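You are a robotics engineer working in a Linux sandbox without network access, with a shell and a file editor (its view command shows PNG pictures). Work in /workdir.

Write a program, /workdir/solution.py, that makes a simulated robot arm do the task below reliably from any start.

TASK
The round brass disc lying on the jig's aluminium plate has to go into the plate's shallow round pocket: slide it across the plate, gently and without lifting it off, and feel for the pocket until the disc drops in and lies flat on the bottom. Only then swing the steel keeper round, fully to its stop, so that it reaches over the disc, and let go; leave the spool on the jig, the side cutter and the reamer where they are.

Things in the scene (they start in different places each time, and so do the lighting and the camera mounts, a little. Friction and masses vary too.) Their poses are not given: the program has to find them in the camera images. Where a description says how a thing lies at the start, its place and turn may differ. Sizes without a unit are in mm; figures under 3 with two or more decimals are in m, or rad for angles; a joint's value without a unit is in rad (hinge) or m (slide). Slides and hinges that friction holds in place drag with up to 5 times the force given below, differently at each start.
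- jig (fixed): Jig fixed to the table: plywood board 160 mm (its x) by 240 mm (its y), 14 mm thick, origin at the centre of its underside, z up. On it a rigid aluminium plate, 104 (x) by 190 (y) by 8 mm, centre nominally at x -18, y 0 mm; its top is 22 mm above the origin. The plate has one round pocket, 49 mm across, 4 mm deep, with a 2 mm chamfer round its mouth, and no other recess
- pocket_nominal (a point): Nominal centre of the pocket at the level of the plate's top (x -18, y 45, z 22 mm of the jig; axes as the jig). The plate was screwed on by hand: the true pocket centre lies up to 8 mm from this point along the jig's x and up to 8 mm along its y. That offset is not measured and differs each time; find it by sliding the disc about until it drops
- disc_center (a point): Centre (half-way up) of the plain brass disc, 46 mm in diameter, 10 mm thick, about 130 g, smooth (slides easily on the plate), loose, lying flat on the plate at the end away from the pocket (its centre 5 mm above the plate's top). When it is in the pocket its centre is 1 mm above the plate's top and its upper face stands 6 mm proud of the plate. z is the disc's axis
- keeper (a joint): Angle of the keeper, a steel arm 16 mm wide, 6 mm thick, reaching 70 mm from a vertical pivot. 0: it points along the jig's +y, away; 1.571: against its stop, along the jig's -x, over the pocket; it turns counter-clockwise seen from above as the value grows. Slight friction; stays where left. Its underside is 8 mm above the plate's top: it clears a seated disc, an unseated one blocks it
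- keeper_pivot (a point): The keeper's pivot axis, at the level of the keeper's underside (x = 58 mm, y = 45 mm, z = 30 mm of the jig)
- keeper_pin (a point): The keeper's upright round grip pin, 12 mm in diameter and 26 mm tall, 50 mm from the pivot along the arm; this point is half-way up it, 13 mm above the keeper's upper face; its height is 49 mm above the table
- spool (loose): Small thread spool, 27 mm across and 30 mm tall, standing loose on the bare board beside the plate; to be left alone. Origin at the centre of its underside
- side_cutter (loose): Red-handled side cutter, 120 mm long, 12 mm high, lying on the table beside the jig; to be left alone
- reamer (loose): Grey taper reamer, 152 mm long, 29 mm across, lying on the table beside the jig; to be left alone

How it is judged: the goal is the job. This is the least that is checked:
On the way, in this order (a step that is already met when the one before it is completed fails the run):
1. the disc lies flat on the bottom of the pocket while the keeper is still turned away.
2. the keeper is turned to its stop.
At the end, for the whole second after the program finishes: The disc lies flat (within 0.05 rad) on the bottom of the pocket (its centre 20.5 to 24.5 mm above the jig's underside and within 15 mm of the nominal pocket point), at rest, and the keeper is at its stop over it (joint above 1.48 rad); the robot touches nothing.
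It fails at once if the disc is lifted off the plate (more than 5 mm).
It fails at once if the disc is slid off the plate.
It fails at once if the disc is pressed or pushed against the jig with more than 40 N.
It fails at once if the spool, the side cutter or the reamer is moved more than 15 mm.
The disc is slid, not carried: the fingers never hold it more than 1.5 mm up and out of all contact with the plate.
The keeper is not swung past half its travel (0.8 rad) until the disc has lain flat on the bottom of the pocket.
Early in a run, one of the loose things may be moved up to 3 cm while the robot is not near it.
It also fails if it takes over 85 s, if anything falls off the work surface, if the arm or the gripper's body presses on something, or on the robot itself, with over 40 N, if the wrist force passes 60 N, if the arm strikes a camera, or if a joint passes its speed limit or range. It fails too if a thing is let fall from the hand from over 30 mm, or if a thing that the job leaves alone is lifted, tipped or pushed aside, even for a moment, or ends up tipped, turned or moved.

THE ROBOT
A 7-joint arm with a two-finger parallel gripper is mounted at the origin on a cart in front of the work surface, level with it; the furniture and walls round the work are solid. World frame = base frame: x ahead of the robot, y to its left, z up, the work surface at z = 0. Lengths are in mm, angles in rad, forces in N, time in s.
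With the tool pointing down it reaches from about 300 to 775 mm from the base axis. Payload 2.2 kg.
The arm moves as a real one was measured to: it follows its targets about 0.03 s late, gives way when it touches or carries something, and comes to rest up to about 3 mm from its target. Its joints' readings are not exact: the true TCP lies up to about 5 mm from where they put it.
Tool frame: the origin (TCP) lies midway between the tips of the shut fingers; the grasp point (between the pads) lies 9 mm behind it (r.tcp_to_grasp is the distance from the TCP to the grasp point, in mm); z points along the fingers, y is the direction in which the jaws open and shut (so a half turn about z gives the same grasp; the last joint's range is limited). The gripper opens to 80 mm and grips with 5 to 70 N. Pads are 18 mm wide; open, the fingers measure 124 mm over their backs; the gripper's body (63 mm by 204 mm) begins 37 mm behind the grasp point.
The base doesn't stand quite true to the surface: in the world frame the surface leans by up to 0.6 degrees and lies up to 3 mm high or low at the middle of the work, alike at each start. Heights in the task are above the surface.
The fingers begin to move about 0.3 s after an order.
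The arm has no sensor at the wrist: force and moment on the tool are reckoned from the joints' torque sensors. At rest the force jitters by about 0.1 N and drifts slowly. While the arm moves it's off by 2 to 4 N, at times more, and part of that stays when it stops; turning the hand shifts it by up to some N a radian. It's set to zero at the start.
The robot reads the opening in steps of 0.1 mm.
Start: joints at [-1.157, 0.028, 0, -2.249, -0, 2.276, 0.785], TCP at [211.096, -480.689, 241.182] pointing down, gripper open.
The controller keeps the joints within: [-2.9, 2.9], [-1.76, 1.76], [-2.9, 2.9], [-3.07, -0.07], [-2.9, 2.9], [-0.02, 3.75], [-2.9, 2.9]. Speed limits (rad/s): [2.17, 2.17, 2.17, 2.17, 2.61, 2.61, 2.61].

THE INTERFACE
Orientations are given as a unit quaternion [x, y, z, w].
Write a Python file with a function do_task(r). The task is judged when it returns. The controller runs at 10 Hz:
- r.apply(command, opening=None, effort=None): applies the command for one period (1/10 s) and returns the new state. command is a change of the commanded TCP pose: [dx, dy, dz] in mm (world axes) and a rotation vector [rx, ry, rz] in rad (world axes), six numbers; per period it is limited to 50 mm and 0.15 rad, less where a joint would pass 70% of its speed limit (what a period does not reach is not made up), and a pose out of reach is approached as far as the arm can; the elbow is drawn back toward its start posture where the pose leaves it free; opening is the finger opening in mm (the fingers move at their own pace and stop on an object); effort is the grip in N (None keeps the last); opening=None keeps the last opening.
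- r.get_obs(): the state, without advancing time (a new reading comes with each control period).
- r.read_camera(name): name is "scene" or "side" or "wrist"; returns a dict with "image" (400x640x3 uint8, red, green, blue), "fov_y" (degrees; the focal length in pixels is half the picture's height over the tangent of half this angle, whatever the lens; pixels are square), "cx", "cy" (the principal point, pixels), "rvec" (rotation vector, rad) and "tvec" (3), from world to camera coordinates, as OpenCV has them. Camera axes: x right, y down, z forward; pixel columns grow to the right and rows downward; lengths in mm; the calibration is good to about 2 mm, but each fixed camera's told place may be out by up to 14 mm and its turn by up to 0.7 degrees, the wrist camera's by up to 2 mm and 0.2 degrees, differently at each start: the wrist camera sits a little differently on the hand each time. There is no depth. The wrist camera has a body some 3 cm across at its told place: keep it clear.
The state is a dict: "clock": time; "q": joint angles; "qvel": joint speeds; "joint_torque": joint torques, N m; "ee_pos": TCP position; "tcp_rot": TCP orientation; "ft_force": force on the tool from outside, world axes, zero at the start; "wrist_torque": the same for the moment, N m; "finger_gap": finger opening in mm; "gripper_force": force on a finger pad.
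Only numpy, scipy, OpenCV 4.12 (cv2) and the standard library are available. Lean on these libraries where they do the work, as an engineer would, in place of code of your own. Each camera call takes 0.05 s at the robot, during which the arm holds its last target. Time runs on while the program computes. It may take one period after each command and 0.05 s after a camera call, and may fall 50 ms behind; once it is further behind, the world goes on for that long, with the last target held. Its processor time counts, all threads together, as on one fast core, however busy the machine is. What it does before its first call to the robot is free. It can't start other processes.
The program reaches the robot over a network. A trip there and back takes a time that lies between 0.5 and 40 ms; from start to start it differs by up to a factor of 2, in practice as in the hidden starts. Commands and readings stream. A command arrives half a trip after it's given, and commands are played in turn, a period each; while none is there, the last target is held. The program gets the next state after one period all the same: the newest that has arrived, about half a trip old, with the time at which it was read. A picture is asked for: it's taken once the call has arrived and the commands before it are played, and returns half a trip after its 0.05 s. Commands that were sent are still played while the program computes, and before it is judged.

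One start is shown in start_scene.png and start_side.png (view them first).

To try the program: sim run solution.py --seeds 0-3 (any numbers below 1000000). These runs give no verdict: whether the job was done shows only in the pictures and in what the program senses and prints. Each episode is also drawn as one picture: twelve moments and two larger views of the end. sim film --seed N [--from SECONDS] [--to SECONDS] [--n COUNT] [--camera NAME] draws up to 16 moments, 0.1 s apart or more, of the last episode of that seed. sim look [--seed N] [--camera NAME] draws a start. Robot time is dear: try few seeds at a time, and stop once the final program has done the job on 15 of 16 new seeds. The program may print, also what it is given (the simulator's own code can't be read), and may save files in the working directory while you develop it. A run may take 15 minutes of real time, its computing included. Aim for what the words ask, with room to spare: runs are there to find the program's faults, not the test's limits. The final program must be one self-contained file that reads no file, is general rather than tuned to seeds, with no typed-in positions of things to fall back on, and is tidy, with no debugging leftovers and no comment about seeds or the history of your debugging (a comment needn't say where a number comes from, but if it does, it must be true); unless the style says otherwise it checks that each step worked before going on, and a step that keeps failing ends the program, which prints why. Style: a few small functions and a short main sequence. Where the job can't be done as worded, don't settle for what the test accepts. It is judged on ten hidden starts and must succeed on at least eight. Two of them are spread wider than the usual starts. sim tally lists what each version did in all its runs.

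View /workdir/start_scene.png

View /workdir/start_side.png

```bash
cd /workdir; ls -la; sim --help; sim run --help; sim look --help; sim film --help; nproc
```

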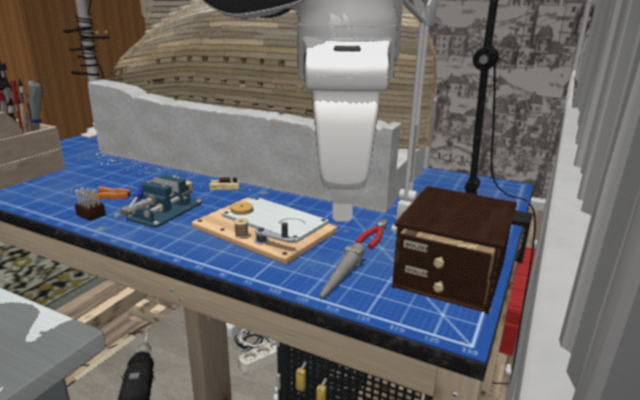

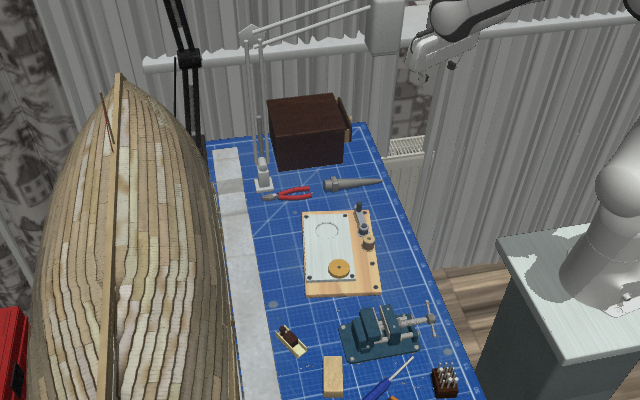

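```text
total 816
drwxr-xr-x  3 agent agent   4096 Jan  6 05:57 .
drwxr-xr-x 23 root  root    4096 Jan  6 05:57 ..
drwxr-xr-x  2 agent agent   4096 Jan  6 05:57 pics
-rw-r--r--  1 agent agent 392712 Jan  1  1970 start_scene.png
-rw-r--r--  1 agent agent 430008 Jan  1  1970 start_side.png
usage: sim [-h] {run,look,film,tally} ...

positional arguments:
  {run,look,film,tally}

options:
  -h, --help            show this help message and exit
usage: sim run [-h] [--seeds SEEDS] [--film] program

positional arguments:
  program

options:
  -h, --help     show this help message and exit
  --seeds SEEDS
  --film
usage: sim look [-h] [--seed SEED] [--camera CAMERA]

options:
  -h, --help       show this help message and exit
  --seed SEED
  --camera CAMERA
usage: sim film [-h] [--seed SEED] [--from START] [--to STOP] [--n N]
                [--camera CAMERA]

options:
  -h, --help       show this help message and exit
  --seed SEED
  --from START
  --to STOP
  --n N
  --camera CAMERA
4
```

```bash
cd /workdir; for s in 1 2 3; do sim look --seed $s --camera side; done; sim look --seed 1 --camera wrist; ls pics
cat > probe.py <<'E'
import numpy as np, cv2, pickle
def do_task(r):
    o=r.get_obs(); print(o, r.tcp_to_grasp)
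    d={}
    for n in ("scene","side","wrist"):
        c=r.read_camera(n); d[n]=c
        R=cv2.Rodrigues(np.array(c['rvec'],float))[0]
        print(n,{k:v for k,v in c.items() if k!='image'}, -R.T@np.array(c['tvec']), R)
    import time
    pickle.dump((o,d),open('/workdir/start_%d.pkl'%(time.time()*1000%1e9),'wb'))
E
sim run probe.py --seeds 0; ls
```

```text
picture: /workdir/pics/look_1.png
picture: /workdir/pics/look_2.png
picture: /workdir/pics/look_3.png
picture: /workdir/pics/look_4.png
look_1.png
look_2.png
look_3.png
look_4.png
seed 0: ran (1.47 s)
  peaks (forces smoothed over 0.04 s; joint_speed as a share of its limit): {'wrist_N': 0.05, 'joint_speed': 0.0}
  printed:
    {'clock': 0.0, 'q': array([-1.15710725e+00,  2.77109770e-02,  1.14128262e-04, -2.25033165e+00,
            3.70751813e-05,  2.27612229e+00,  7.85428564e-01]), 'qvel': array([-0.00179994, -0.00023901, -0.0014375 ,  0.00051518,  0.00094351,
            0.00281216,  0.00023103]), 'joint_torque': array([-1.74493748e-02, -2.98141863e+01,  1.17992492e-01,  2.18636017e+01,
            4.72145835e-01,  2.60738284e+00,  1.56304224e-01]), 'ee_pos': array([ 210.8243762 , -480.05159941,  240.43561952]), 'tcp_rot': array([ 8.37270022e-01, -5.46788796e-01, -7.95369356e-04, -5.38107497e-04]), 'ft_force': array([0., 0., 0.]), 'wrist_torque': array([-0.00324441, -0.00209861, -0.00488011]), 'gripper_force': 0.0, 'finger_gap': 80.528} 8.8
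    scene {'fov_y': 44.90409306340185, 'cx': 319.7426688560126, 'cy': 200.69697743549509, 'rvec': array([ 1.69856075, -1.1113663 ,  0.68804296]), 'tvec': array([-497.91022174,  217.72803787,  600.70334652])} [-205.84779396 -668.11253209  409.16613753] [[ 0.42657998 -0.9033971  -0.04362569]
     [-0.36371918 -0.12718458 -0.92278516]
     [ 0.82809292  0.40950917 -0.38283725]]
    side {'fov_y': 37.361638627001135, 'cx': 317.5446870523052, 'cy': 198.5977604416181, 'rvec': array([ 0.26792716,  2.82537658, -1.1596515 ]), 'tvec': array([ 587.43404809,  171.25907532, 1240.15794764])} [ 722.52014566  624.14005899 1000.40691356] [[-0.981879    0.18947212  0.00373465]
     [ 0.13221442  0.69901153 -0.70278178]
     [-0.13576812 -0.6895529  -0.71139569]]
    wrist {'fov_y': 69.74208215460062, 'cx': 316.133854840235, 'cy': 202.61063976160216, 'rvec': array([-0.62175517,  2.96682599,  0.50506989]), 'tvec': array([  1.7446818 , 451.96816442, 510.35950548])} [ 240.50959912 -544.61877337  332.10030838] [[-9.15878939e-01 -4.01454439e-01 -3.21076221e-04]
     [-3.78946671e-01  8.64265084e-01  3.30825159e-01]
     [-1.32533734e-01  3.03117466e-01 -9.43692011e-01]]
1 run
pics
probe.py
start_215074172.pkl
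start_scene.png
start_side.png
```

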